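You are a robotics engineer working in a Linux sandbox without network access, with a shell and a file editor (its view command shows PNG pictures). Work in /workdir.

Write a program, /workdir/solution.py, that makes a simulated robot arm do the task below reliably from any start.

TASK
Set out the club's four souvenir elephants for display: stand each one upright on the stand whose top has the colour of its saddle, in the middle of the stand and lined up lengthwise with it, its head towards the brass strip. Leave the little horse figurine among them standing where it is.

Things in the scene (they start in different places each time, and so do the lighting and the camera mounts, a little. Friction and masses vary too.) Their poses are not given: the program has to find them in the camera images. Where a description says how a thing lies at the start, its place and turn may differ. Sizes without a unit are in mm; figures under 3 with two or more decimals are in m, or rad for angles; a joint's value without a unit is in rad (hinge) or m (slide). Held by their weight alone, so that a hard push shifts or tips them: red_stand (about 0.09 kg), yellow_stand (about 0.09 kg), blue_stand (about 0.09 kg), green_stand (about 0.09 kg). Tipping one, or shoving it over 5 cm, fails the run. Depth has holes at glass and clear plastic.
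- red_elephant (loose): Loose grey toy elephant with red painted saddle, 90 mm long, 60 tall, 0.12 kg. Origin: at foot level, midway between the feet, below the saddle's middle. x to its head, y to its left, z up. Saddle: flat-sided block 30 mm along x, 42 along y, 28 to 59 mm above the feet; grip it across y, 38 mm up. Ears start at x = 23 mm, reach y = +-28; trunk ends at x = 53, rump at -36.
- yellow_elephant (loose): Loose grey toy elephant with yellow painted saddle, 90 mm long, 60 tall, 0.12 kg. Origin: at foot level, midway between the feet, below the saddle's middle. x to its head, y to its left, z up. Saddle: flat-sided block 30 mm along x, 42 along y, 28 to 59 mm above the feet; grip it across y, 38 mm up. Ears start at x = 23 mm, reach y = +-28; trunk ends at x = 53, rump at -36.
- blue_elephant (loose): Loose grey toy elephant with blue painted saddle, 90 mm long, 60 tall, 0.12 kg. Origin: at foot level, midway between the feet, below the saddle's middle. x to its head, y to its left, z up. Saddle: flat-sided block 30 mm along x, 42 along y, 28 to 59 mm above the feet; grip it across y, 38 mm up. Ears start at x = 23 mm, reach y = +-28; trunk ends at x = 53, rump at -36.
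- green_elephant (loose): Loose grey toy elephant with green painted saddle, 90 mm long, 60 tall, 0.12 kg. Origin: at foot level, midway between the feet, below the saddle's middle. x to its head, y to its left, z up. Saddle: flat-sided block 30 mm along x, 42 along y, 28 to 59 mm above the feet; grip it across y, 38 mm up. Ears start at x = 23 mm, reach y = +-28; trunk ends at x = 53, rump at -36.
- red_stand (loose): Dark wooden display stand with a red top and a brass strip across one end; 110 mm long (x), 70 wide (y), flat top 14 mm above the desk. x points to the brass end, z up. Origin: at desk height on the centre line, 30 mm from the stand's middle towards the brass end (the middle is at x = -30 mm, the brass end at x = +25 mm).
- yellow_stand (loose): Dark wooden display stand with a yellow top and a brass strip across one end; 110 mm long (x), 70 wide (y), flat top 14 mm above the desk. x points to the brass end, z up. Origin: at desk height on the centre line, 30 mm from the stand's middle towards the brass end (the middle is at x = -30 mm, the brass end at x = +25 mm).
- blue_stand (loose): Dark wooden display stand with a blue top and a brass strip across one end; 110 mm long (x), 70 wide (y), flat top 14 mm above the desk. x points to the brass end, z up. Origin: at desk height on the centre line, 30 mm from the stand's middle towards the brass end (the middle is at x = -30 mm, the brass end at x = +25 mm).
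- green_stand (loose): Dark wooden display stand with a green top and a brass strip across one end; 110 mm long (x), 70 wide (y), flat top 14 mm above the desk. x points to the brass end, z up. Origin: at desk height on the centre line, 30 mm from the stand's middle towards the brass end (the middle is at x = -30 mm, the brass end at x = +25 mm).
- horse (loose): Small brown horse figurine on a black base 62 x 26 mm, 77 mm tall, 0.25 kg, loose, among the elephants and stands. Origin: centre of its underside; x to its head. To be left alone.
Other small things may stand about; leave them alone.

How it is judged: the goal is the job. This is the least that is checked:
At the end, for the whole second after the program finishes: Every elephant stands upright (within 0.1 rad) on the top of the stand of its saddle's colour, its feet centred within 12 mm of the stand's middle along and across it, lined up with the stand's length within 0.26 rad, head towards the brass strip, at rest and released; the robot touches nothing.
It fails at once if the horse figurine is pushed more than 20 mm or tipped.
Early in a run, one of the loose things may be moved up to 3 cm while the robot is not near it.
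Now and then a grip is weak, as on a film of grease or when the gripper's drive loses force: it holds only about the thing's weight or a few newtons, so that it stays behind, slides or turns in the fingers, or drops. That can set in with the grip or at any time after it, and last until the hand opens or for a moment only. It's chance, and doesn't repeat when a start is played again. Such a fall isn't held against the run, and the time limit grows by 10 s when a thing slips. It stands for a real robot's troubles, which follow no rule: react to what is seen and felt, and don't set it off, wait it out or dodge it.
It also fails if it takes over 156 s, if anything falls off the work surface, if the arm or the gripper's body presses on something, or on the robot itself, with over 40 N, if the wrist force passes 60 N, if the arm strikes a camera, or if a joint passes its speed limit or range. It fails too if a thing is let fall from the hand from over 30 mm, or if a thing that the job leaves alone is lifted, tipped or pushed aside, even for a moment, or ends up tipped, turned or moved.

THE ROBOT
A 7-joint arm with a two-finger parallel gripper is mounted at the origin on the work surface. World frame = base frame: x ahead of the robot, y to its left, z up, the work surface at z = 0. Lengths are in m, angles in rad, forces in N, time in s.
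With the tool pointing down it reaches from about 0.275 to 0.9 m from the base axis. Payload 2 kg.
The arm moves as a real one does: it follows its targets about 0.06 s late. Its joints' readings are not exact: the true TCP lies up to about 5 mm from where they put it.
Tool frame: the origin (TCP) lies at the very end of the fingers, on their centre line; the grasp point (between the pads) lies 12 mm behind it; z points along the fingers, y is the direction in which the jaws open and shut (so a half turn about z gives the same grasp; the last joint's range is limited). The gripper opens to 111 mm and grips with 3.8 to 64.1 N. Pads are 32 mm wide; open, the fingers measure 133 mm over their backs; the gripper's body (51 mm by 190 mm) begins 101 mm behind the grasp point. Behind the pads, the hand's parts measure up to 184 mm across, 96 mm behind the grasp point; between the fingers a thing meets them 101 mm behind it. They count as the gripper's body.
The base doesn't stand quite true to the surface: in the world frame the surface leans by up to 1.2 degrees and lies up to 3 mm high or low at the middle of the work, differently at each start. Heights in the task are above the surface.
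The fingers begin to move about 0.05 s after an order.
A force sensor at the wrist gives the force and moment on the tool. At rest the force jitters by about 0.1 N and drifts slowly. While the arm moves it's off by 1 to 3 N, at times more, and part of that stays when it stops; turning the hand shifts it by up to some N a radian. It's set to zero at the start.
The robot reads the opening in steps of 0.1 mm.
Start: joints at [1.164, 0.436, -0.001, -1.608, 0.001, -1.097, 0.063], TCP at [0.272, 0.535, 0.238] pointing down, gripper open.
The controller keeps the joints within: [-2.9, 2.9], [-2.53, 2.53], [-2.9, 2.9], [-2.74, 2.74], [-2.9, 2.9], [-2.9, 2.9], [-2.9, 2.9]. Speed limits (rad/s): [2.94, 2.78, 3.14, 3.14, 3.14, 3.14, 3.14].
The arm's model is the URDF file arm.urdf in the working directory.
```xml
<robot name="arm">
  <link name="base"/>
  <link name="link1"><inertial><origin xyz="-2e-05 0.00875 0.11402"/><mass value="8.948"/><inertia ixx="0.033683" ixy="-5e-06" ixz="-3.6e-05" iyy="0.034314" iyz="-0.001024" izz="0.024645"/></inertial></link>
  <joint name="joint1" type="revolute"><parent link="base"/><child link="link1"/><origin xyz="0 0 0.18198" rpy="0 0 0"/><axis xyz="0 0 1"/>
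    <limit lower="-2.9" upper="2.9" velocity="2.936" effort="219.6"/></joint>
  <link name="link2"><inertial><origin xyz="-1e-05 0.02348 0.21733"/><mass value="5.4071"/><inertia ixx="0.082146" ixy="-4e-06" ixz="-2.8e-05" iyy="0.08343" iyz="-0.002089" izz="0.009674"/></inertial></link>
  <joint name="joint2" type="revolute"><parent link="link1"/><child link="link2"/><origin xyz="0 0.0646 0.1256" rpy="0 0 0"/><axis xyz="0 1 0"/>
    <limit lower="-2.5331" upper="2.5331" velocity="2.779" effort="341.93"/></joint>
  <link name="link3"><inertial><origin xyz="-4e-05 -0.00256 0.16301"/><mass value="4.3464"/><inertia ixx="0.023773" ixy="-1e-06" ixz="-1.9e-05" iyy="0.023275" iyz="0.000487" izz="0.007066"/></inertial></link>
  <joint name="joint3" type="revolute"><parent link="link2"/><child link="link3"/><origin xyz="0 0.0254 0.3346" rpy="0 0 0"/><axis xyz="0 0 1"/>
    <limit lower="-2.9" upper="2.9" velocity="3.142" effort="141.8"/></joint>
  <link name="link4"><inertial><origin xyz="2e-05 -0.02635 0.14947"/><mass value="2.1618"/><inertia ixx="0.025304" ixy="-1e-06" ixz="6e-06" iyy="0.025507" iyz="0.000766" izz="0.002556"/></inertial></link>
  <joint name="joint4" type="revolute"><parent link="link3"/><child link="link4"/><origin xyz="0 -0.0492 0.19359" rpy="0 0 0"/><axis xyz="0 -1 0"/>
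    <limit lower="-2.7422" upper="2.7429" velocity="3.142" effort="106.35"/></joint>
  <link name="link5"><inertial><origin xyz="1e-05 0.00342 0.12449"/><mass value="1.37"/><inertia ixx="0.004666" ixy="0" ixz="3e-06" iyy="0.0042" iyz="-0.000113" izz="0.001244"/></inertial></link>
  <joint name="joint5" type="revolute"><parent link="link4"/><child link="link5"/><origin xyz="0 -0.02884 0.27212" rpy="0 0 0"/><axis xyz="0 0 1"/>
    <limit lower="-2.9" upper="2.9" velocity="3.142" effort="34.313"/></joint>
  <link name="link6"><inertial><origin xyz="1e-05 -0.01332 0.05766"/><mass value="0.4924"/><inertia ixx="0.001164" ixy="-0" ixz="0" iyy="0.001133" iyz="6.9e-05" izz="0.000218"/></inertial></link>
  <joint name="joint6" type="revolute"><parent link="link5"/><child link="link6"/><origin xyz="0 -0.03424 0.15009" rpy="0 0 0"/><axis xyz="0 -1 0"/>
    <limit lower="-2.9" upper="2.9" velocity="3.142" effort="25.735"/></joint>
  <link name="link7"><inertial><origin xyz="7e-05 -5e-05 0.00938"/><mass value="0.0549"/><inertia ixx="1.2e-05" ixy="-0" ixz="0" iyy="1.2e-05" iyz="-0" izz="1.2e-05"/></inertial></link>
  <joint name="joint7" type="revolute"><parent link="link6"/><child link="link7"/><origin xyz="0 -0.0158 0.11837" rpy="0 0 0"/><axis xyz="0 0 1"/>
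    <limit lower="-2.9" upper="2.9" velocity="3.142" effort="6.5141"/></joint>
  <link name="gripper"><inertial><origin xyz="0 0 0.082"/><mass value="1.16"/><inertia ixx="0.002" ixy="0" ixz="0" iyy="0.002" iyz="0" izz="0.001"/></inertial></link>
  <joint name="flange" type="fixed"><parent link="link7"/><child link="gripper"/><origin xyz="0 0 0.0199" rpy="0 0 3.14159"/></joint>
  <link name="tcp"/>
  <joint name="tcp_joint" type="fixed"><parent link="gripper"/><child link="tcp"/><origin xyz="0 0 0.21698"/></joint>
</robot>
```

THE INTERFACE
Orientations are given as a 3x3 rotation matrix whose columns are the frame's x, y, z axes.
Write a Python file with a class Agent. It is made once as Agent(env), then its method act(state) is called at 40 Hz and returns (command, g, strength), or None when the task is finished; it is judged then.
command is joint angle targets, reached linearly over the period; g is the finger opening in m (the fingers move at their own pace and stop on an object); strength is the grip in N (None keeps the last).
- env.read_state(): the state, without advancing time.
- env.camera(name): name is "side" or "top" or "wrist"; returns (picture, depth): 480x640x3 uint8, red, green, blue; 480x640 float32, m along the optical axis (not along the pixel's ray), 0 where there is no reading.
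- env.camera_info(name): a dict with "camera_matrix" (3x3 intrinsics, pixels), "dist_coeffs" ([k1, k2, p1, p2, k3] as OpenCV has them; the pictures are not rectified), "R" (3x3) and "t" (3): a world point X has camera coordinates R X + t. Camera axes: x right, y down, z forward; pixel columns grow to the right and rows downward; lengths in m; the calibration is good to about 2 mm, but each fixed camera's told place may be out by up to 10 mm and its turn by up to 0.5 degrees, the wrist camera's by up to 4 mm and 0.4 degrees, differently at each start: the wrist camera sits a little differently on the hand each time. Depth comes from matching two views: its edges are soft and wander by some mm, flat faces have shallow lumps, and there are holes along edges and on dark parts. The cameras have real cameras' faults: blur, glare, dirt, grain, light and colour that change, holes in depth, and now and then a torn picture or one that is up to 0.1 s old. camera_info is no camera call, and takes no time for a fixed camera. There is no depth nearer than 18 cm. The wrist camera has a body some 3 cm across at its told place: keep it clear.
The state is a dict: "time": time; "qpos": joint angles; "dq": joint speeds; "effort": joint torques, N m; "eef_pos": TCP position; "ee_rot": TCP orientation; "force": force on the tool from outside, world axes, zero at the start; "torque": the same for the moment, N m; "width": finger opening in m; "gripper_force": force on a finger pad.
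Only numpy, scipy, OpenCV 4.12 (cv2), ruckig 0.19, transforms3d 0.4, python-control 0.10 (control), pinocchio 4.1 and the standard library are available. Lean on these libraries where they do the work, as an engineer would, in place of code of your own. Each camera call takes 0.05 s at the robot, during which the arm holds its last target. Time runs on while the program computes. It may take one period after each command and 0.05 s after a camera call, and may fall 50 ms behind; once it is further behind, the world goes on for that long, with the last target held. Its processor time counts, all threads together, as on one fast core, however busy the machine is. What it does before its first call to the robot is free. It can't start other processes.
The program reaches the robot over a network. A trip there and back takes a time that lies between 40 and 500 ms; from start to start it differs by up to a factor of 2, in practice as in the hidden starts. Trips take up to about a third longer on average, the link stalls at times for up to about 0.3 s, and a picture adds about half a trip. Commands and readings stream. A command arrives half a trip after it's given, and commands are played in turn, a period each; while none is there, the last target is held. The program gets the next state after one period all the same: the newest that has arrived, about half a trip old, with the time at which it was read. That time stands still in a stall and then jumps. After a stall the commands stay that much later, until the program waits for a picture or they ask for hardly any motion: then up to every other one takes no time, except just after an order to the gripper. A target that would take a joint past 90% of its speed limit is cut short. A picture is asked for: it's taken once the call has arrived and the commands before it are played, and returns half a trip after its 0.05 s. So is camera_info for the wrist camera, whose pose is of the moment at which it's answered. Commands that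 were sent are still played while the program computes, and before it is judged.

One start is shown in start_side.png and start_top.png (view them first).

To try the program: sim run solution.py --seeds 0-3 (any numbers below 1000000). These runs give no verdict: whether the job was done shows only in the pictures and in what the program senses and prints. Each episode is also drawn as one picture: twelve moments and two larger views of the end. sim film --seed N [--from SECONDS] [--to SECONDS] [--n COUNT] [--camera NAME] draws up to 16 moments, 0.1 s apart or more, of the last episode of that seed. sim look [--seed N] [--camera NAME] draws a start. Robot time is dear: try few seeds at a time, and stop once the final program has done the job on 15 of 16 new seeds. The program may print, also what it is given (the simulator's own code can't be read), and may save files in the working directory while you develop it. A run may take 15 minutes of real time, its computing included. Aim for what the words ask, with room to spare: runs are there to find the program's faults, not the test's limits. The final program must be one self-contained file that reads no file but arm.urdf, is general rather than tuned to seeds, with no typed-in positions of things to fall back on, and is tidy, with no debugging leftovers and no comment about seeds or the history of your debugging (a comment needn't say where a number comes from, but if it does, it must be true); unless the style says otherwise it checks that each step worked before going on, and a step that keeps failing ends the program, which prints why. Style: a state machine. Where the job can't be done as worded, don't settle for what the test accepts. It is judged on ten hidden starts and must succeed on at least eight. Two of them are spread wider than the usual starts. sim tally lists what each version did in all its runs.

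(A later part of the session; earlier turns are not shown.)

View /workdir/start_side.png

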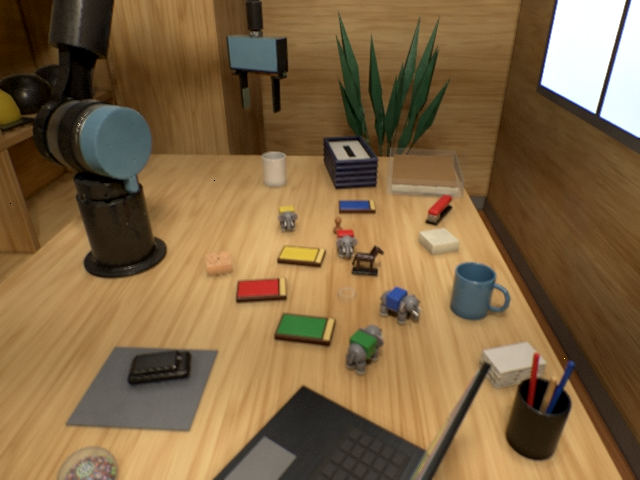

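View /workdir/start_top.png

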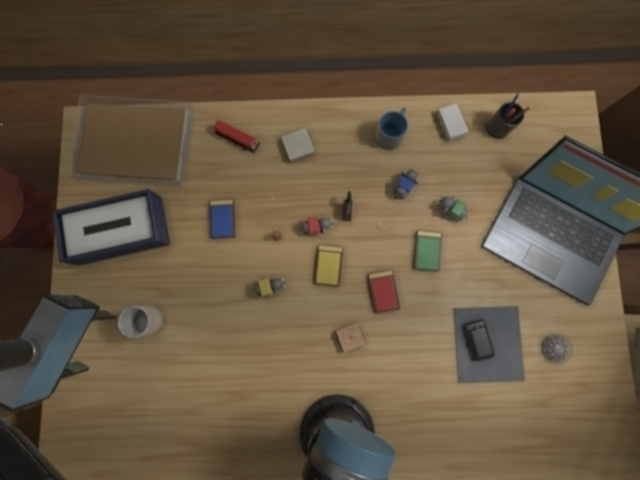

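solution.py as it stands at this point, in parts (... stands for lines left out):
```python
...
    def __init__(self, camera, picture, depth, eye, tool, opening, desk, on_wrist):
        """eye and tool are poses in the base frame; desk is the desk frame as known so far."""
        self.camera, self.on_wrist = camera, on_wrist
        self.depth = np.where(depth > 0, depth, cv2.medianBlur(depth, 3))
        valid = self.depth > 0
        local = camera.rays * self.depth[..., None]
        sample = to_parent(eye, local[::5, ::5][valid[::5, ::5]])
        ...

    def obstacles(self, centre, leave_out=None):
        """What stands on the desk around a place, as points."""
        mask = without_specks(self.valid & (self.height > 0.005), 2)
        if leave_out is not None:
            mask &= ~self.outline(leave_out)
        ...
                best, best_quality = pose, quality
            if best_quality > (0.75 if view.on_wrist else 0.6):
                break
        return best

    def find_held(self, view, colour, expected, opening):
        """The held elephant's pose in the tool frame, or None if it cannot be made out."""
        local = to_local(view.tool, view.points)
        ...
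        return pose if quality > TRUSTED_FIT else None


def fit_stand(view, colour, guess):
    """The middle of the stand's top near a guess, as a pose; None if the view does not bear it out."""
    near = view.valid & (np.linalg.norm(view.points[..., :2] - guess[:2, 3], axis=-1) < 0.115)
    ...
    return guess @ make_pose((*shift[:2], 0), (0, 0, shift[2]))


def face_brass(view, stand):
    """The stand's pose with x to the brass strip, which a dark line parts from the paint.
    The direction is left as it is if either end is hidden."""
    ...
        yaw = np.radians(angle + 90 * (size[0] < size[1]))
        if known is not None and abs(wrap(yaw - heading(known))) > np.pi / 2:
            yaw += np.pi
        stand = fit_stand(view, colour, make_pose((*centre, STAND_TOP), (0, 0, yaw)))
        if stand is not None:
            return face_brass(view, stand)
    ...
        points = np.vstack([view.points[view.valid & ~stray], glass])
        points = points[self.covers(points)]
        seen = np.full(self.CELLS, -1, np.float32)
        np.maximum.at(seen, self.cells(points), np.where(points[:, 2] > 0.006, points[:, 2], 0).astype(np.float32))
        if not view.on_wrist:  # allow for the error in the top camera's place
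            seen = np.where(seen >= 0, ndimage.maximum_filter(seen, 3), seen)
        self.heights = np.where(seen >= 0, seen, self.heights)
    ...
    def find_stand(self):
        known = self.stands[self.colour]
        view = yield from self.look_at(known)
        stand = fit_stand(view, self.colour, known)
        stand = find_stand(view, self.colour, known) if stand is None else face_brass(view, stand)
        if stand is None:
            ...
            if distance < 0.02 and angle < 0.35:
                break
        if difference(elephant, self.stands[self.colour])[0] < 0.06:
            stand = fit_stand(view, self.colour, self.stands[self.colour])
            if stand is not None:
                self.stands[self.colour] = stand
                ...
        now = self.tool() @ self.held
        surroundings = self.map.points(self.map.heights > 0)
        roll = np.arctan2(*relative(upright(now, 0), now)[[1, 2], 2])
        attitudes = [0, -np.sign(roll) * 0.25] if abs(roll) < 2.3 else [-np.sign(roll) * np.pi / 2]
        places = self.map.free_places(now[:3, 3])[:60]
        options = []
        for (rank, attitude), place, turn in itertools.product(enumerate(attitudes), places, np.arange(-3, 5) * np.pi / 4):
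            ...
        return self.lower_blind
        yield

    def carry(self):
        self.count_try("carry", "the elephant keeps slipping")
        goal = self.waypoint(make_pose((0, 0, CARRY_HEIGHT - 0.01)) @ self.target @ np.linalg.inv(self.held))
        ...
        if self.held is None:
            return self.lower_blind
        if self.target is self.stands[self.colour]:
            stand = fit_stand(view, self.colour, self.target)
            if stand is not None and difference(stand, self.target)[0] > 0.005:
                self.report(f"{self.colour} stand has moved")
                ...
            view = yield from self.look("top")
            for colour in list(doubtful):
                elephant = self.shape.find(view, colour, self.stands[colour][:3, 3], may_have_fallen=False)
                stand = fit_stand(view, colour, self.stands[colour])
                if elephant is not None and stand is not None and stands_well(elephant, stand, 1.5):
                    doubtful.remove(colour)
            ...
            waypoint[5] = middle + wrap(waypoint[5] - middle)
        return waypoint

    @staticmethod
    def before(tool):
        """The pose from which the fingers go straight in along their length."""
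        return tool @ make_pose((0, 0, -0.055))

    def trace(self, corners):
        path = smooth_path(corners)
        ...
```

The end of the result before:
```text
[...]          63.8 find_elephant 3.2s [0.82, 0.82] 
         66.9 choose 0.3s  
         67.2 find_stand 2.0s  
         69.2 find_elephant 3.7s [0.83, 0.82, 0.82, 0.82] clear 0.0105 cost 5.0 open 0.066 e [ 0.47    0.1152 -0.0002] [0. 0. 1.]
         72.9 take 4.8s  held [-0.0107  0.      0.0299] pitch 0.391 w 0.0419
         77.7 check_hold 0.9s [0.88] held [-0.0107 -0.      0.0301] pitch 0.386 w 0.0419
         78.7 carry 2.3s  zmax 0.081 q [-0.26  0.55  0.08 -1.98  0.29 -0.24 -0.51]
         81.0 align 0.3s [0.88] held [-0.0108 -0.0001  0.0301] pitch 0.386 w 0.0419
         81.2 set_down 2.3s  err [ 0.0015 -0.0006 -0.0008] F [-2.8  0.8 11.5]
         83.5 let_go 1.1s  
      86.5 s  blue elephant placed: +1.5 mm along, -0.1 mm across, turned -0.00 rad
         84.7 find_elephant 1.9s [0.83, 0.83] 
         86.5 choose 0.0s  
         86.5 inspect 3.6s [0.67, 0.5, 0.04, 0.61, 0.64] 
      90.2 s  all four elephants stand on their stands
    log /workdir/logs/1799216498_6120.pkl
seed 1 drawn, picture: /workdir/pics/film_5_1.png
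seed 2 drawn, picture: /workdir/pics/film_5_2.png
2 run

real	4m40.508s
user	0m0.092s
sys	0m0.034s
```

View /workdir/pics/film_5_2.png

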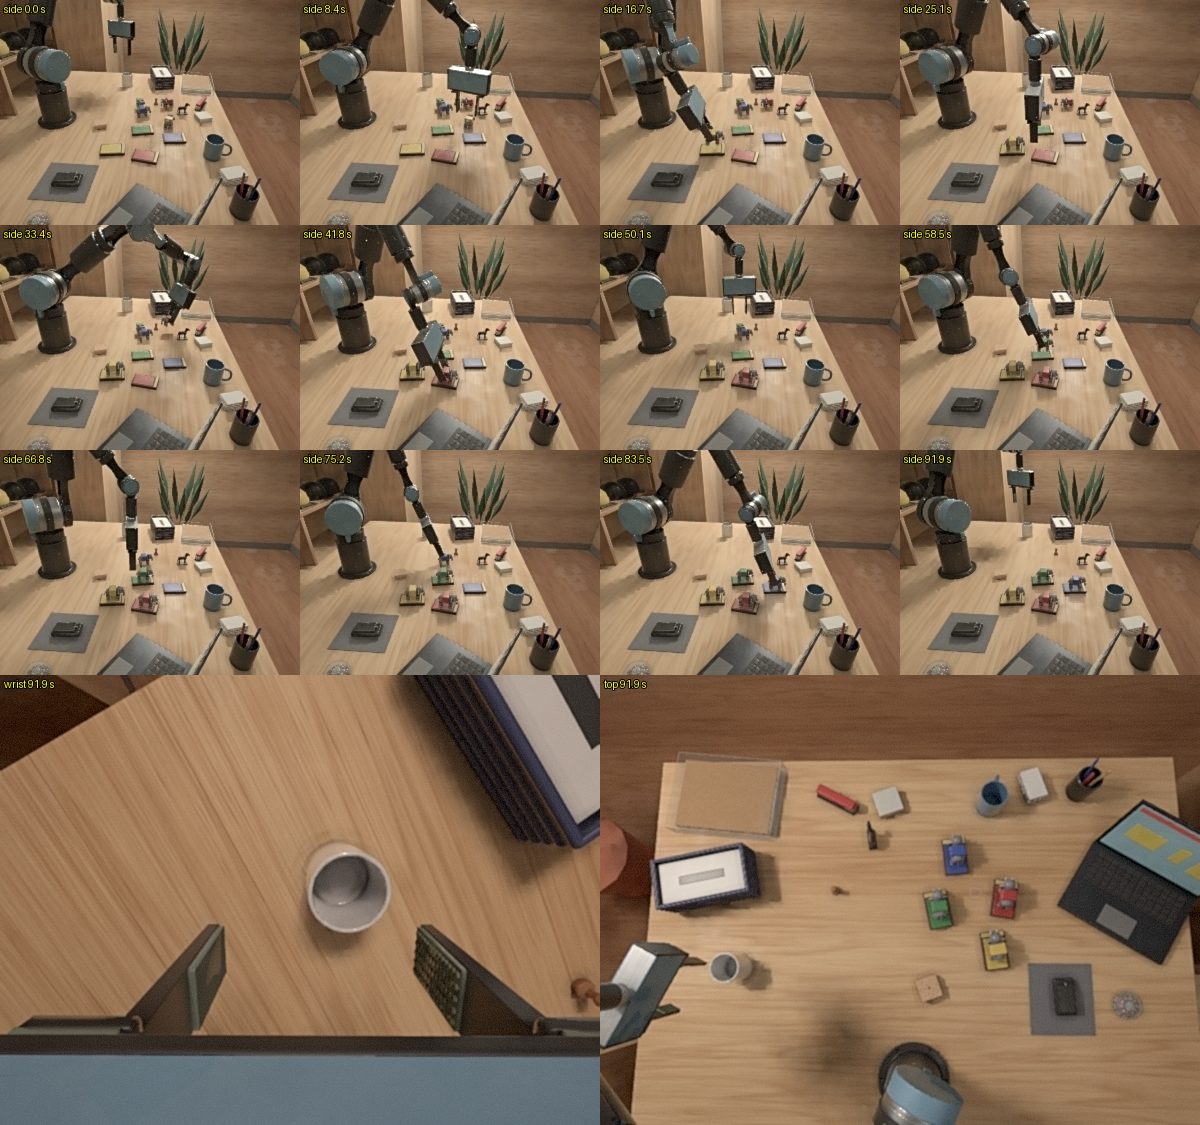

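```bash
cd /workdir; cat > lib.py <<'EOF'
import pickle,glob,time,numpy as np,cv2,solution as S
np.set_printoptions(precision=4,suppress=True,linewidth=160)
arm=S.Arm();sh=S.ElephantShape();_c={}
def load(f):
    if isinstance(f,int): f=sorted(glob.glob('logs/*.pkl'))[f]
    return pickle.load(open(f,'rb'))
def view(r):
    if r['name'] not in _c: _c[r['name']]=S.Camera(dict(camera_matrix=r['K'],dist_coeffs=r['D'],R=np.eye(3),t=np.zeros(3)),np.eye(4))
    cam=_c[r['name']];cam.mount=r['mount'];tool=arm.tool(r['st']['qpos']);w=r['name']=='wrist'
    return S.View(cam,r['im'],r['d'],tool@cam.mount if w else cam.mount,tool,r['st']['width'],r['desk'],w)
def cm(h,top=.12): return cv2.applyColorMap(np.clip(h/top*255,0,255).astype(np.uint8),cv2.COLORMAP_TURBO)
def mosaic(ims,n,f='m.png'):
    ims=[cv2.resize(i,(640,480),interpolation=0) for i in ims]
    while len(ims)%n: ims.append(ims[0]*0)
    cv2.imwrite(f,np.vstack([np.hstack(ims[i:i+n]) for i in range(0,len(ims),n)]))
def mapimg(m): return cm(m[::-1,::-1][20:150,53:227])
EOF
python - <<'EOF'
from lib import *
rec,log=load(1);ims=[]
for r in rec:
    if r['now']=='find_elephant' and len(ims)<9 and r['name']=='wrist':
        v=view(r);e=sh.find(v,r['colour'],r['eleph'][r['colour']][:3,3])
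        if e[2,3]>.01: continue
        ob=v.obstacles(e[:3,3],S.to_parent(e,sh.surface))
        tool,w,o,a=next(S.saddle_grips(e));L=S.to_local(tool,ob)
        for b in S.hand_boxes(o,w+.003):
            d=S.box_distance(L,*b);print(d.min().round(4),L[d.argmin()],end=' | ')
        print()
        im=r['im'][...,::-1].copy();im[v.pixels(ob)]=(255,0,255);im[~v.free]//=2;h=cm(v.height);h[~v.valid]=0
        ims+=[im,h,mapimg(r['map'])]
for r in rec:
    if r['now']=='align' and len(ims)<12:
        v=view(r);h=cm(v.height);h[~v.valid]=0;ims+=[r['im'][...,::-1],h,mapimg(r['map'])]
mosaic(ims,3)
EOF
```

View /workdir/m.png

```text
0.0425 [-0.0392 -0.076   0.0156] | 0.0447 [-0.0561  0.0563  0.0154] | 0.0573 [ 0.0295 -0.0085 -0.2772] | 0.0512 [ 0.0295 -0.0085 -0.2772] | -0.0255 [ 0.0295 -0.0085 -0.2772] | 
0.0532 [-0.0218 -0.0969  0.0013] | 0.0404 [0.0516 0.0453 0.019 ] | 0.0559 [ 0.0236 -0.011  -0.2759] | 0.0499 [ 0.0236 -0.011  -0.2759] | -0.0314 [ 0.0236 -0.011  -0.2759] | 
0.0359 [ 0.0519 -0.0362 -0.0128] | 0.0462 [0.0606 0.0122 0.0063] | 0.0565 [ 0.0325 -0.0133 -0.2762] | 0.0502 [ 0.0325 -0.0133 -0.2762] | -0.0225 [ 0.0325 -0.0133 -0.2762] |
```

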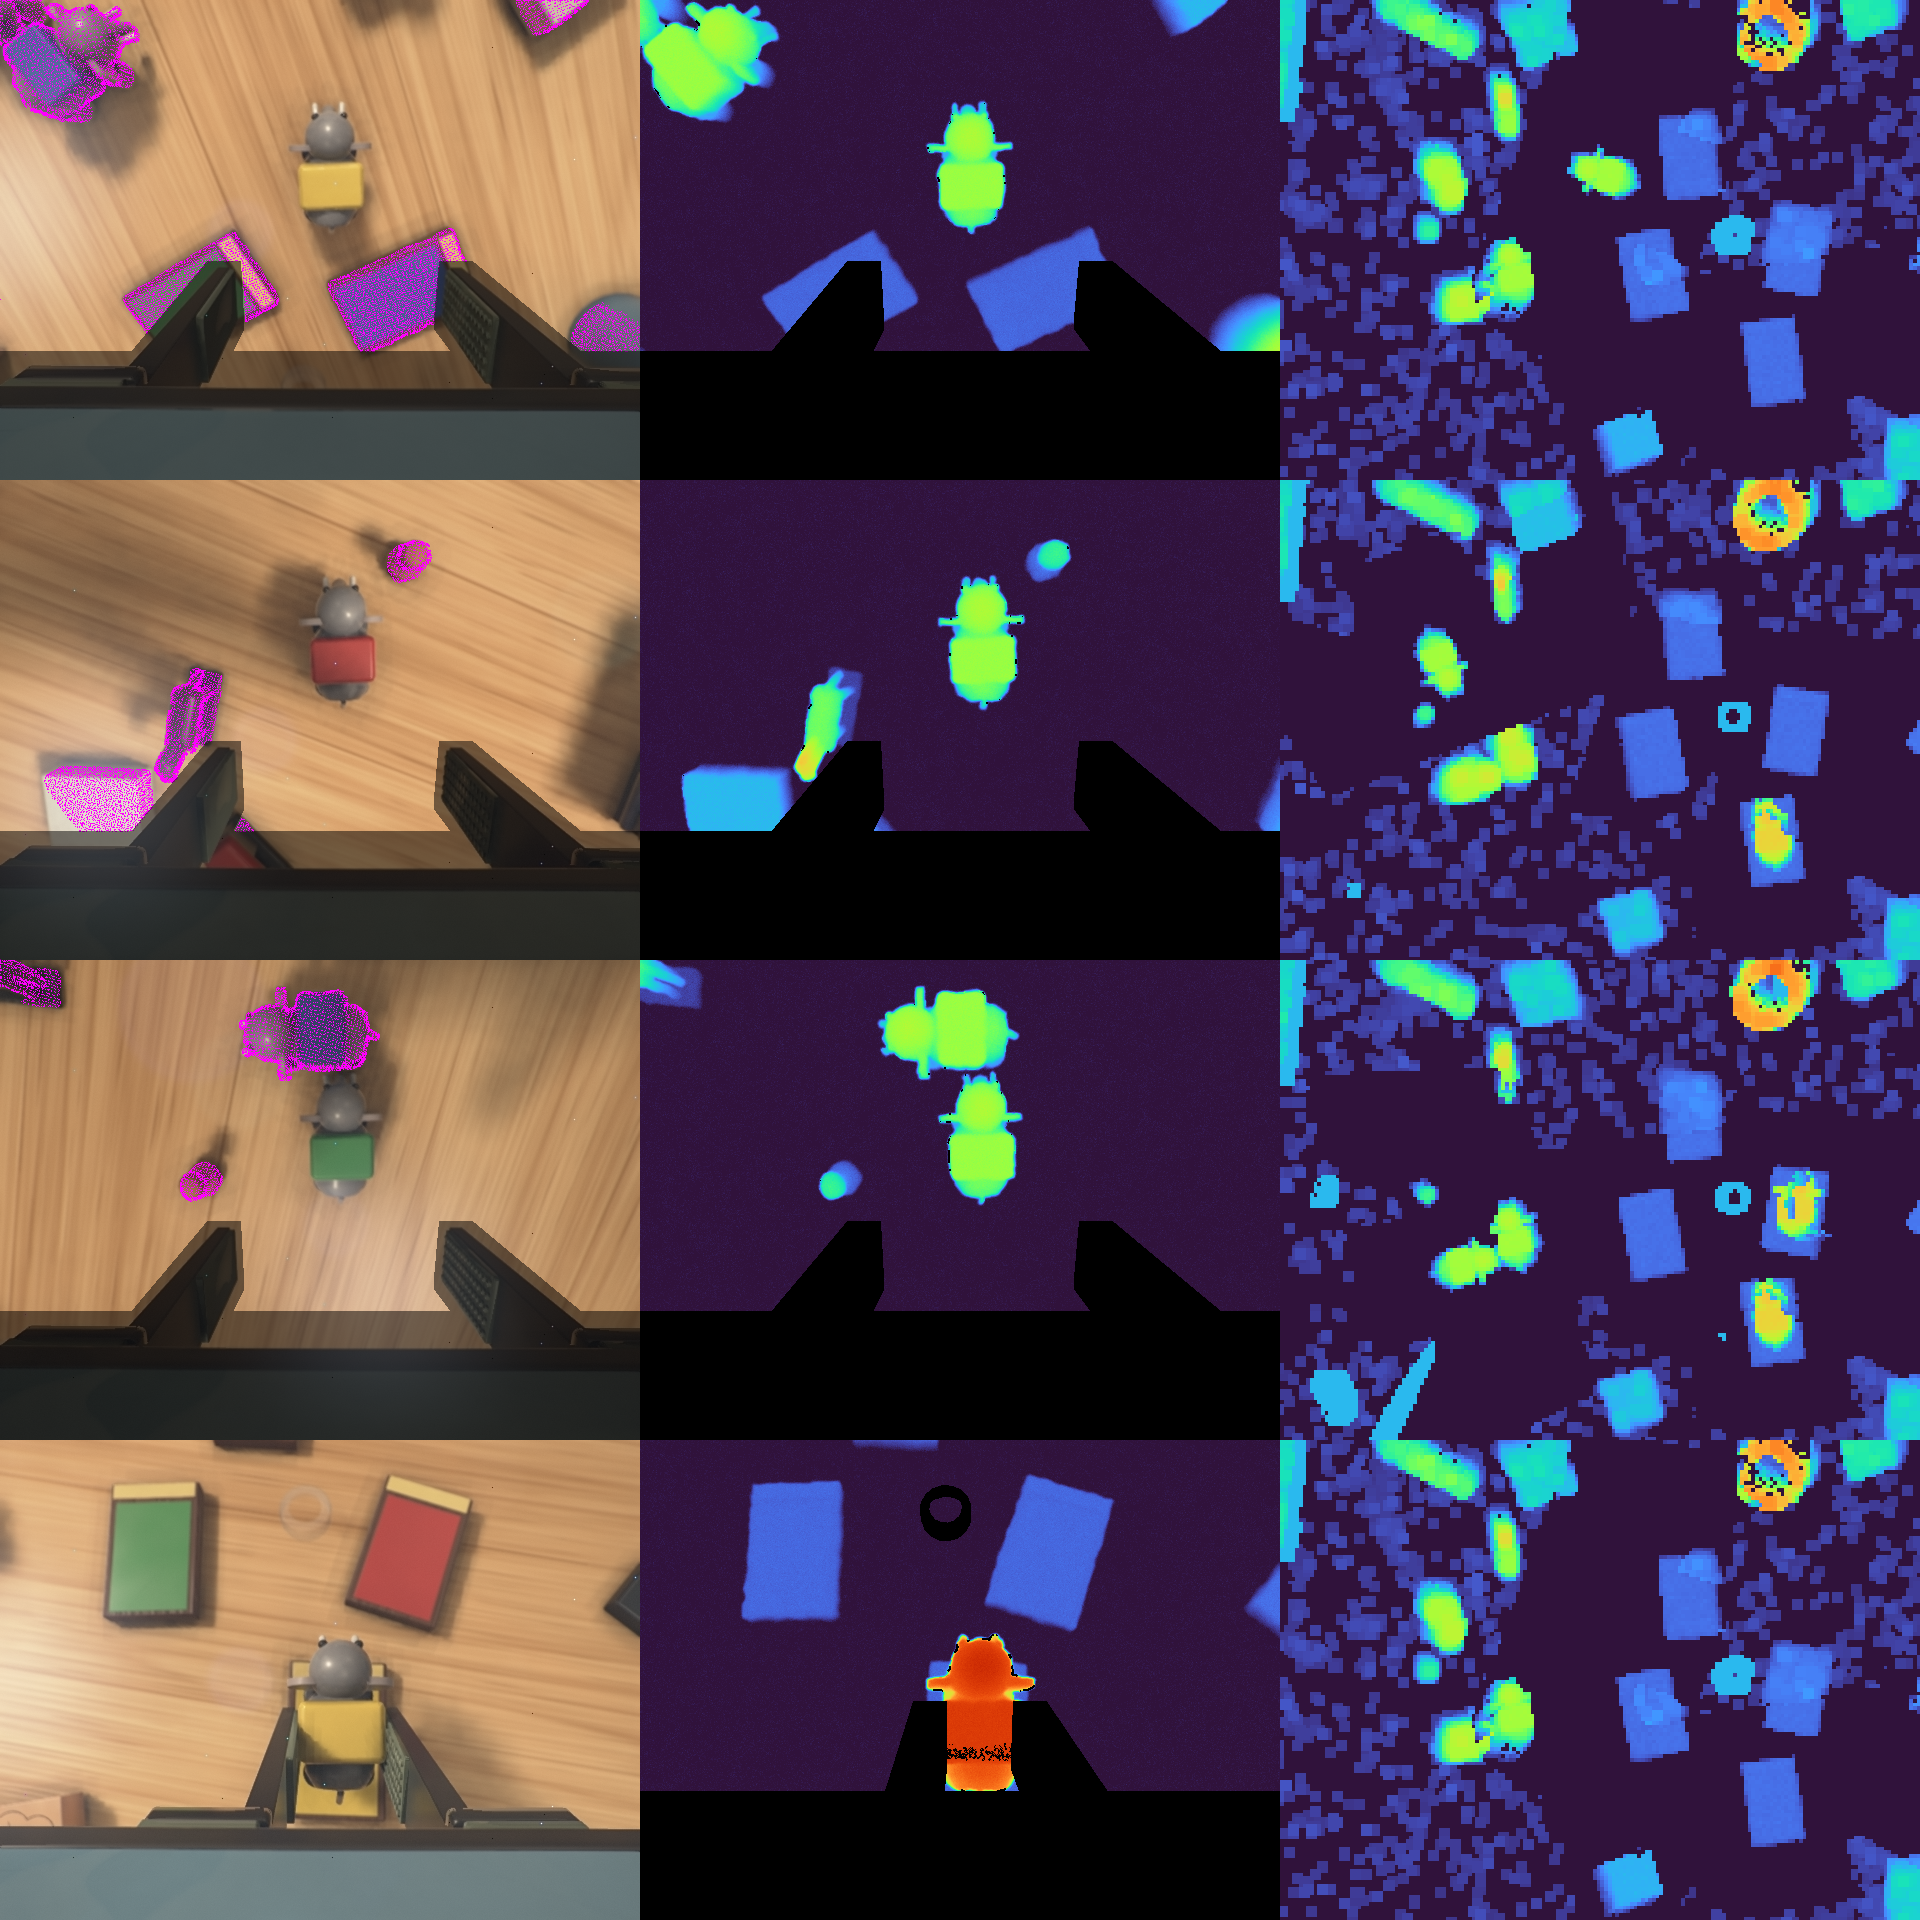

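```bash
cd /workdir; cat > ed.py <<'EOF'
class Ed:
    def __enter__(s): s.s=open('/workdir/solution.py').read(); return s
    def rep(s,a,b,n=1):
        assert s.s.count(a)==n,(a,s.s.count(a)); s.s=s.s.replace(a,b)
    def between(s,a,b,new):
        i=s.s.index(a);j=s.s.index(b,i); s.s=s.s[:i]+new+s.s[j:]
    def __exit__(s,t,*a):
        if t is None: open('/workdir/solution.py','w').write(s.s)
EOF
python - <<'EOF'
from ed import Ed
with Ed() as e:
    e.rep("mask = without_specks(self.valid & (self.height > 0.005), 2)","mask = without_specks(self.valid & (self.height > 0.005))")
    e.rep("""        self.depth = np.where(depth > 0, depth, cv2.medianBlur(depth, 3))
""","""        smooth = cv2.medianBlur(depth, 3)
        self.depth = np.where(depth > 0, depth, smooth) if on_wrist else smooth
""")
    e.rep("""        np.maximum.at(seen, self.cells(points), np.where(points[:, 2] > 0.006, points[:, 2], 0).astype(np.float32))
""","""        points[points[:, 2] < (0.005 if view.on_wrist else 0.009), 2] = 0
        np.maximum.at(seen, self.cells(points), points[:, 2].astype(np.float32))
""")
    e.between("def fit_stand(","def face_brass(",'''def fit_stand(view, guess, colour=None):
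    """The middle of a stand's top near a guess, as a pose; None if the view does not bear it out.
    Its paint is checked only if a colour is given."""
    near = view.valid & (np.linalg.norm(view.points[..., :2] - guess[:2, 3], axis=-1) < 0.11)
    points, heights = to_local(guess, view.points[near])[:, :2], view.height[near]
    on_top, on_desk = np.abs(heights - STAND_TOP) < 0.004, heights < 0.004
    if on_top.sum() < 100:
        return None

    def outside(chosen, shifts):
        shifts = np.atleast_2d(shifts)
        turned = (points[chosen] @ (1, 1j) - (shifts[:, :2] @ (1, 1j))[:, None]) * np.exp(-1j * shifts[:, 2:])
        return np.maximum(np.abs(turned.real) - STAND_HALF[0], np.abs(turned.imag) - STAND_HALF[1])

    shifts = np.mgrid[-0.036:0.037:0.006, -0.036:0.037:0.006, -0.3:0.31:0.15].reshape(3, -1).T
    some = thin_out(np.flatnonzero(on_top | on_desk), 1000)
    cost = (outside(some, shifts) < 0) @ np.where(on_top[some], -1.0, 3.0) + np.abs(shifts) @ (60, 60, 8)
    shift = shifts[np.argmin(cost)]
    rim = thin_out(np.flatnonzero((on_top | on_desk) & (np.abs(outside(slice(None), shift)[0]) < 0.012)), 3000)

    def misses(shift):
        wrong_side = outside(rim, shift)[0] * np.where(on_top[rim], 1, -1)
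        return np.r_[0.001 * np.logaddexp(0, wrong_side / 0.001), shift * (0.05, 0.05, 0.005)]

    shift = optimize.least_squares(misses, shift, loss="cauchy", f_scale=0.002, x_scale=(1, 1, 20), ftol=1e-4).x
    inside = outside(slice(None), shift)[0] < -0.002
    seen = np.sum(inside & on_top)
    if seen < 60 or np.sum(inside & on_desk) > 0.1 * seen:
        return None
    if colour is not None and np.sum(inside & on_top & view.painted[colour][near]) < 0.2 * seen:
        return None
    return guess @ make_pose((*shift[:2], 0), (0, 0, shift[2]))


''')
    e.rep("fit_stand(view, colour, make_pose((*centre, STAND_TOP), (0, 0, yaw)))","fit_stand(view, make_pose((*centre, STAND_TOP), (0, 0, yaw)), colour)")
    e.rep("fit_stand(view, self.colour, known)","fit_stand(view, known, self.colour)")
    e.rep("fit_stand(view, self.colour, self.stands[self.colour])","fit_stand(view, self.stands[self.colour], self.colour)")
    e.rep("fit_stand(view, self.colour, self.target)","fit_stand(view, self.target)")
    e.rep("fit_stand(view, colour, self.stands[colour])","fit_stand(view, self.stands[colour])")
    e.rep('''                break
        return best
''','''                break
        return upright(best, best[2, 3]) if best is not None and tilt(best) < TILT_TOLERANCE else best
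''')
    e.rep("""        attitudes = [0, -np.sign(roll) * 0.25] if abs(roll) < 2.3 else [-np.sign(roll) * np.pi / 2]
""","""        attitudes = self.attitudes(roll)
""")
    e.rep("""    def carry(self):""","""    @staticmethod
    def attitudes(roll):
        return [0, -np.sign(roll) * 0.25] if abs(roll) < 2.3 else [-np.sign(roll) * np.pi / 2]

    def carry(self):""")
EOF
cat > tail_topple.py <<'EOF'

_Dev=Agent
_sg=saddle_grips
class Agent(_Dev):
    laid=0
    def take(s):
        s.laying=False
        if s.laid<2 and s.colour not in s.__dict__.setdefault('did',[]):
            e=s.elephants[s.colour]; pts=s.map.points(s.map.heights>0); pts=pts[s.shape.distance(to_local(e,pts))[0]>.012]; pts=pts[np.abs(to_local(e,pts)[:,:2]-(.008,0)).__sub__((.05,.032)).max(1)>0]
            c=[]
            for sg in(1,-1):
                for t in (1,-1):
                    tool=make_pose(to_parent(e,LENGTH_GRIP_POINT),(0,0,heading(e)))@make_pose(turn=(sg*.75,0,0))@make_pose(turn=(0,0,t*np.pi/2))@POINT_DOWN@make_pose((0,0,.012))
                    cl=hand_clearance(tool,.107,.092,pts)
                    if cl>.004 and s.can_reach([s.before(tool),tool]): c.append((cl,sg,tool))
            if c:
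                cl,s.sg,tool=max(c,key=lambda x:x[0]); s.grip=Grip(tool,.089,.107,cl,0); s.laying=True; s.laid+=1; s.did.append(s.colour); print('LAYING',cl,s.sg)
        return (yield from super().take())
    def attitudes(s,roll):
        return [-s.sg*1.5] if s.laying else super().attitudes(roll)
EOF
cat solution.py devtail.py tail_topple.py > dev.py;  sim run dev.py --seeds 4-5
```

```text
seed 4: stopped at 136.32 s: the program stopped with an error, or used up its computing time (136.32 s, 4.06 s of it while the program computed)
  peaks (forces smoothed over 0.04 s; joint_speed as a share of its limit): {'wrist_N': 17.5, 'joint_speed': 0.54}
  printed:
    Traceback (most recent call last):
      File "/workdir/dev.py", line 1304, in act
        pickle.dump((s.rec,s.log),open(fn,'wb'))
        ~~~~~~~~~~~^^^^^^^^^^^^^^^^^^^^^^^^^^^^^
    OSError: [Errno 27] File too large
          0.0 survey 1.0s [-0.33, 0.62, 0.62, 0.71, 0.63] {'red': ([0.627, -0.026], -2.94, [0.423, -0.091], 0.04), 'yellow': ([0.32, 0.346], -0.09, [0.627, 0.295], -0.17), 'green': ([0.643, -0.283], 0.53, [0.592, 0.099], 0.06), 'blue': ([0.481, 0.19], 2.8, [0.345, -0.227], 0.25)}[ 0.0758 -0.0112 -0.1999]
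          1.0 choose 0.4s  
          1.4 find_stand 2.5s  
          4.0 find_elephant 2.4s [0.82, 0.84] clear 0.0068 cost 0.0 open 0.066 e [0.3232 0.3481 0.0003] [-0.  0.  1.]
    LAYING 0.00958324132537707 1
          6.4 take 5.7s  held [0.02   0.009  0.0095] pitch 0.001 w 0.0815
         12.0 check_hold 1.1s [0.74] held [0.0255 0.0114 0.0074] pitch 0.001 w 0.0815
         13.1 put_aside 0.0s  
      13.1 s  yellow elephant hangs askew and is put down
         13.1 lower_blind 3.7s  
         16.8 let_go 1.2s  
         18.0 find_elephant 5.6s [0.85, 0.86, 0.84, 0.83] clear 0.0068 cost 0.0 open 0.066 e [0.318  0.3482 0.0002] [-0.  0.  1.]
         23.6 take 3.9s  held [0.0001 0.     0.0302] pitch 0.000 w 0.0419
         27.5 check_hold 0.7s [0.9] held [ 0.0009 -0.0005  0.0302] pitch -0.007 w 0.0419
         28.2 carry 2.3s  zmax 0.080 q [ 0.49  0.77  0.   -1.45  0.02 -0.93  0.66]
         30.5 align 0.8s [0.9] held [ 0.0007 -0.0003  0.0303] pitch -0.005 w 0.0419
         31.3 set_down 1.5s  err [-0.0003 -0.0006  0.0026] F [-1.8  0.4  7.9]
         32.8 let_go 1.1s  
      35.6 s  yellow elephant placed: -0.4 mm along, -0.0 mm across, turned +0.01 rad
         33.8 find_elephant 1.7s [0.83, 0.82] 
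         35.6 choose 0.3s  
         35.9 find_stand 2.2s  
         38.1 find_elephant 2.8s [0.82, 0.81] clear 0.0068 cost 0.0 open 0.066 e [ 0.655  -0.281   0.0003] [0. 0. 1.]
    LAYING 0.009579074438074984 -1
         40.9 take 6.1s  held [ 0.0193 -0.0088  0.0092] pitch 0.001 w 0.0814
         47.0 check_hold 0.7s [0.59, 0.59] held [ 0.023  -0.0121  0.01  ] pitch 0.001 w 0.0814
         47.7 put_aside 0.0s  
         47.7 carry 3.4s  zmax 0.081 q [-0.7   1.07  0.07 -1.04  0.58 -1.44 -2.24]
         51.1 align 1.0s [0.77] held [ 0.023  -0.0122  0.01  ] pitch 0.001 w 0.0814
         52.0 set_down 2.8s  err [ 0.0003  0.0006 -0.0008] F [-0.6  1.5  8.3]
         54.8 let_go 1.2s  
      58.8 s  green elephant has fallen over
      58.8 s  green has to wait: there is no room for the fingers
         56.0 find_elephant 2.9s [-0.14, -0.15, 0.78] 
         58.8 choose 0.4s  
         59.2 find_stand 2.3s  
         61.6 find_elephant 3.6s [0.81, 0.82] clear 0.0068 cost 0.0 open 0.066 e [ 0.6337 -0.024   0.0001] [-0.  0.  1.]
         65.1 take 3.9s  held [-0.0002  0.      0.0298] pitch 0.000 w 0.0419
         69.0 check_hold 0.5s [0.91] held [ 0.0007 -0.0005  0.0296] pitch -0.009 w 0.0419
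         69.6 carry 3.2s  zmax 0.079 q [-0.08  0.41 -0.   -2.17 -0.01 -0.57 -0.14]
         72.8 align 0.7s [0.9] held [ 0.0006 -0.0004  0.0296] pitch -0.007 w 0.0419
         73.4 set_down 3.1s  err [ 0.0005  0.0002 -0.002 ] F [-1.7  2.  17.2]
         76.5 let_go 1.2s  
      79.1 s  red elephant placed: +0.2 mm along, +0.1 mm across, turned +0.01 rad
         77.7 find_elephant 1.4s [0.81, 0.81] 
         79.1 choose 0.3s  
         79.4 find_stand 2.0s  
         81.4 find_elephant 3.1s [0.83, 0.84] clear 0.0068 cost 0.0 open 0.066 e [0.4857 0.1892 0.0003] [0. 0. 1.]
         84.5 take 4.0s  held [-0.      0.      0.0301] pitch 0.000 w 0.0420
         88.5 check_hold 0.6s [0.9] held [ 0.0009 -0.0001  0.0302] pitch -0.006 w 0.0420
         89.1 carry 3.3s  zmax 0.094 q [-0.48  0.4  -0.   -2.19 -0.01 -0.56 -0.7 ]
         92.5 align 0.5s [0.91] held [ 0.0008 -0.0002  0.0301] pitch -0.005 w 0.0420
         93.0 set_down 2.5s  err [ 0.0001 -0.0003 -0.0008] F [-0.5  3.1 15.7]
         95.5 let_go 1.2s  
      98.2 s  blue elephant placed: +0.3 mm along, -0.2 mm across, turned -0.00 rad
         96.7 find_elephant 1.5s [0.81, 0.8] 
         98.2 choose 0.3s  
         98.5 find_stand 2.8s  
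     103.9 s  green elephant has fallen over
        101.4 find_elephant 2.5s [-0.15, -0.1, 0.79] clear 0.0028 cost 5.6 open 0.107 e [ 0.6498 -0.2756  0.0235] [0.1679 0.9858 0.0009]
        103.9 take 4.7s  held [ 0.0222 -0.0083  0.0103] pitch -0.134 w 0.0827
        108.5 check_hold 0.8s [0.78] held [ 0.0222 -0.0111  0.0083] pitch -0.136 w 0.0827
        109.4 put_aside 0.0s  
        109.4 carry 2.1s  zmax 0.076 q [ 0.03  1.06 -0.1  -1.42 -0.84 -1.23 -0.69]
        111.4 align 1.2s [0.63, 0.63] held [ 0.0222 -0.0112  0.0083] pitch -0.135 w 0.0827
        112.6 set_down 3.2s  err [ 0.0001 -0.001  -0.0011] F [-0.8  2.5  8.1]
        115.8 let_go 1.2s  
        117.0 find_elephant 2.3s [0.79, 0.83] clear 0.0068 cost 0.0 open 0.066 e [ 0.6317 -0.299   0.0002] [-0.  0.  1.]
        119.4 take 3.8s  held [0.0002 0.     0.0298] pitch -0.000 w 0.0419
        123.2 check_hold 0.5s [0.91] held [-0.0001 -0.0005  0.0299] pitch -0.010 w 0.0419
        123.7 carry 3.3s  zmax 0.130 q [ 0.23  0.64  0.   -1.72  0.   -0.8   0.16]
        127.0 align 0.5s [0.91] held [-0.0002 -0.0005  0.0299] pitch -0.006 w 0.0419
        127.5 set_down 3.0s  err [ 0.0005  0.0001 -0.0009] F [-2.2 -1.1 17.1]
        130.5 let_go 1.2s  
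     133.1 s  green elephant placed: +0.3 mm along, +0.6 mm across, turned +0.01 rad
        131.6 find_elephant 1.5s [0.83, 0.83] 
        133.1 choose 0.0s  
        133.1 inspect 3.2s [0.67, 0.68, 0.68, 0.73] 
     136.3 s  all four elephants stand on their stands
    log /workdir/logs/1799217044_10460.pkl
seed 5: stopped at 120.91 s: the program stopped with an error, or used up its computing time (120.91 s, 1.9 s of it while the program computed)
  peaks (forces smoothed over 0.04 s; joint_speed as a share of its limit): {'wrist_N': 16.08, 'joint_speed': 0.54}
  printed:
    Traceback (most recent call last):
      File "/workdir/dev.py", line 1304, in act
        pickle.dump((s.rec,s.log),open(fn,'wb'))
        ~~~~~~~~~~~^^^^^^^^^^^^^^^^^^^^^^^^^^^^^
    OSError: [Errno 27] File too large
          0.0 survey 1.1s [-0.38, 0.72, 0.59, -0.99, 0.0, 0.59, -0.04, 0.57] {'red': ([0.527, 0.154], -0.49, [0.577, -0.26], -0.23), 'yellow': ([0.352, -0.255], 3.12, [0.371, -0.132], -0.22), 'green': ([0.553, 0.384], -1.5, [0.35, 0.255], -0.23), 'blue': ([0.687, 0.097], 2.53, [0.556, -0.095], 0.18)}[ 0.0734 -0.0119 -0.1974]
          1.1 choose 0.4s  
          1.5 find_stand 2.4s  
          3.9 find_elephant 2.5s [0.84, 0.85] clear 0.0068 cost 0.0 open 0.066 e [0.5521 0.393  0.0001] [-0.  0.  1.]
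          6.4 take 4.0s  held [-0.0001  0.      0.0299] pitch 0.000 w 0.0420
         10.4 check_hold 0.7s [0.89] held [ 0.0013 -0.0001  0.0299] pitch -0.013 w 0.0420
         11.1 carry 2.0s  zmax 0.081 q [ 0.69  0.41  0.01 -2.18  0.05 -0.55  0.91]
         13.1 align 0.5s [0.91] held [ 0.0007 -0.0001  0.0299] pitch -0.004 w 0.0420
         13.6 set_down 3.1s  err [ 0.0002  0.     -0.0017] F [-0.4 -3.  15.1]
         16.7 let_go 1.1s  
      19.3 s  green elephant placed: -0.4 mm along, +0.1 mm across, turned -0.01 rad
         17.8 find_elephant 1.5s [0.84, 0.84] 
         19.3 choose 0.3s  
         19.6 find_stand 2.9s [0.86, 0.86] 
         22.5 find_elephant 3.1s [0.83, 0.84] clear 0.0068 cost 0.0 open 0.066 e [ 0.3585 -0.2533  0.0002] [-0.  0.  1.]
    LAYING 0.0041656580970609244 -1
         25.6 take 7.0s  held [-0.0198  0.0082  0.009 ] pitch -0.000 w 0.0817
         32.6 check_hold 1.0s [0.42, 0.42, 0.64, 0.72] held [-0.022   0.0117  0.0075] pitch -0.000 w 0.0817
         33.6 put_aside 0.0s  
         33.6 carry 3.6s  zmax 0.060 q [ 0.66  1.04 -0.79 -2.36 -0.12 -0.02 -1.31]
         37.2 align 1.2s [0.76] held [-0.0223  0.0119  0.0071] pitch -0.000 w 0.0817
         38.4 set_down 3.3s  err [-0.0002 -0.0009 -0.0021] F [ 1.5  0.7 13.4]
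         41.7 let_go 1.2s  
      47.0 s  yellow elephant has fallen over
         42.9 find_elephant 4.1s [-0.17, -0.14, 0.75] clear 0.0040 cost 3.9 open 0.107 e [ 0.3584 -0.2414  0.0234] [ 0.1673  0.9859 -0.0007]
         47.0 take 6.0s  held [ 0.0224 -0.0072  0.0117] pitch -0.136 w 0.0828
         53.0 check_hold 1.0s [0.81] held [ 0.0213 -0.0107  0.0125] pitch -0.139 w 0.0828
         54.0 put_aside 0.0s  
         54.0 carry 4.2s  zmax 0.065 q [-1.11  0.89  0.1  -1.75  0.56 -1.33  0.4 ]
         58.2 align 1.1s [0.8] held [ 0.0209 -0.0107  0.0125] pitch -0.137 w 0.0828
         59.3 set_down 3.0s  err [ 0.0002  0.0005 -0.0009] F [-0.2 -3.6  9.7]
         62.3 let_go 1.2s  
         63.5 find_elephant 3.3s [0.85, 0.84] clear 0.0068 cost 0.0 open 0.066 e [ 0.3539 -0.2456  0.0002] [0. 0. 1.]
         66.8 take 4.2s  held [-0.0001  0.      0.03  ] pitch 0.000 w 0.0419
         71.0 check_hold 0.7s [0.9] held [ 0.0008 -0.0001  0.0302] pitch -0.003 w 0.0419
         71.7 carry 2.3s  zmax 0.073 q [-0.28  0.41  0.   -2.21  0.03 -0.53 -0.08]
         74.0 align 0.5s [0.9] held [0.0009 0.0001 0.0302] pitch -0.007 w 0.0419
         74.5 set_down 2.7s  err [ 0.0001 -0.0001 -0.0011] F [-1.2  1.5 15.9]
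         77.3 let_go 1.1s  
      79.8 s  yellow elephant placed: +0.2 mm along, -0.5 mm across, turned +0.00 rad
         78.4 find_elephant 1.4s [0.84, 0.85] 
         79.8 choose 0.3s  
         80.2 find_stand 1.9s  
         82.1 find_elephant 2.8s [0.82, 0.82] clear 0.0068 cost 0.0 open 0.066 e [0.6919 0.102  0.0002] [0. 0. 1.]
         84.9 take 4.0s  held [-0.0003  0.      0.0299] pitch 0.000 w 0.0420
         88.9 check_hold 0.6s [0.92] held [ 0.0011 -0.0002  0.0304] pitch -0.009 w 0.0420
         89.5 carry 2.3s  zmax 0.073 q [-0.11  0.6   0.   -1.83  0.03 -0.72 -0.33]
         91.8 align 0.6s [0.9] held [ 0.0011 -0.0003  0.0304] pitch -0.010 w 0.0420
         92.4 set_down 2.6s  err [ 0.0001 -0.0003 -0.0008] F [-2.3 -0.9 15.3]
         95.0 let_go 1.1s  
      97.6 s  blue elephant placed: +0.2 mm along, -1.2 mm across, turned -0.00 rad
         96.2 find_elephant 1.5s [0.83, 0.83] 
         97.6 choose 0.3s  
         98.0 find_stand 2.0s  
         99.9 find_elephant 3.1s [0.81, 0.81] clear 0.0068 cost 0.0 open 0.066 e [0.5274 0.1593 0.    ] [-0.  0.  1.]
        103.1 take 3.9s  held [0.0002 0.     0.0301] pitch -0.000 w 0.0419
        107.0 check_hold 0.6s [0.87] held [0.0008 0.0001 0.0305] pitch -0.010 w 0.0419
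        107.6 carry 3.8s  zmax 0.139 q [-0.38  0.69  0.   -1.64  0.02 -0.83 -0.16]
        111.4 align 0.9s [0.9] held [0.001  0.     0.0305] pitch -0.012 w 0.0419
        112.2 set_down 1.8s  err [-0.0003 -0.0002  0.0032] F [-1.7  1.7 15.1]
        114.0 let_go 1.1s  
     116.7 s  red elephant placed: +0.4 mm along, -0.6 mm across, turned -0.01 rad
        115.2 find_elephant 1.5s [0.83, 0.84] 
        116.7 choose 0.0s  
        116.7 inspect 4.2s [0.59, -0.41, 0.63, 0.74, 0.62] 
     120.8 s  all four elephants stand on their stands
    log /workdir/logs/1799216982_10461.pkl
seed 4 drawn, picture: /workdir/pics/film_7_4.png
seed 5 drawn, picture: /workdir/pics/film_7_5.png
2 run
```

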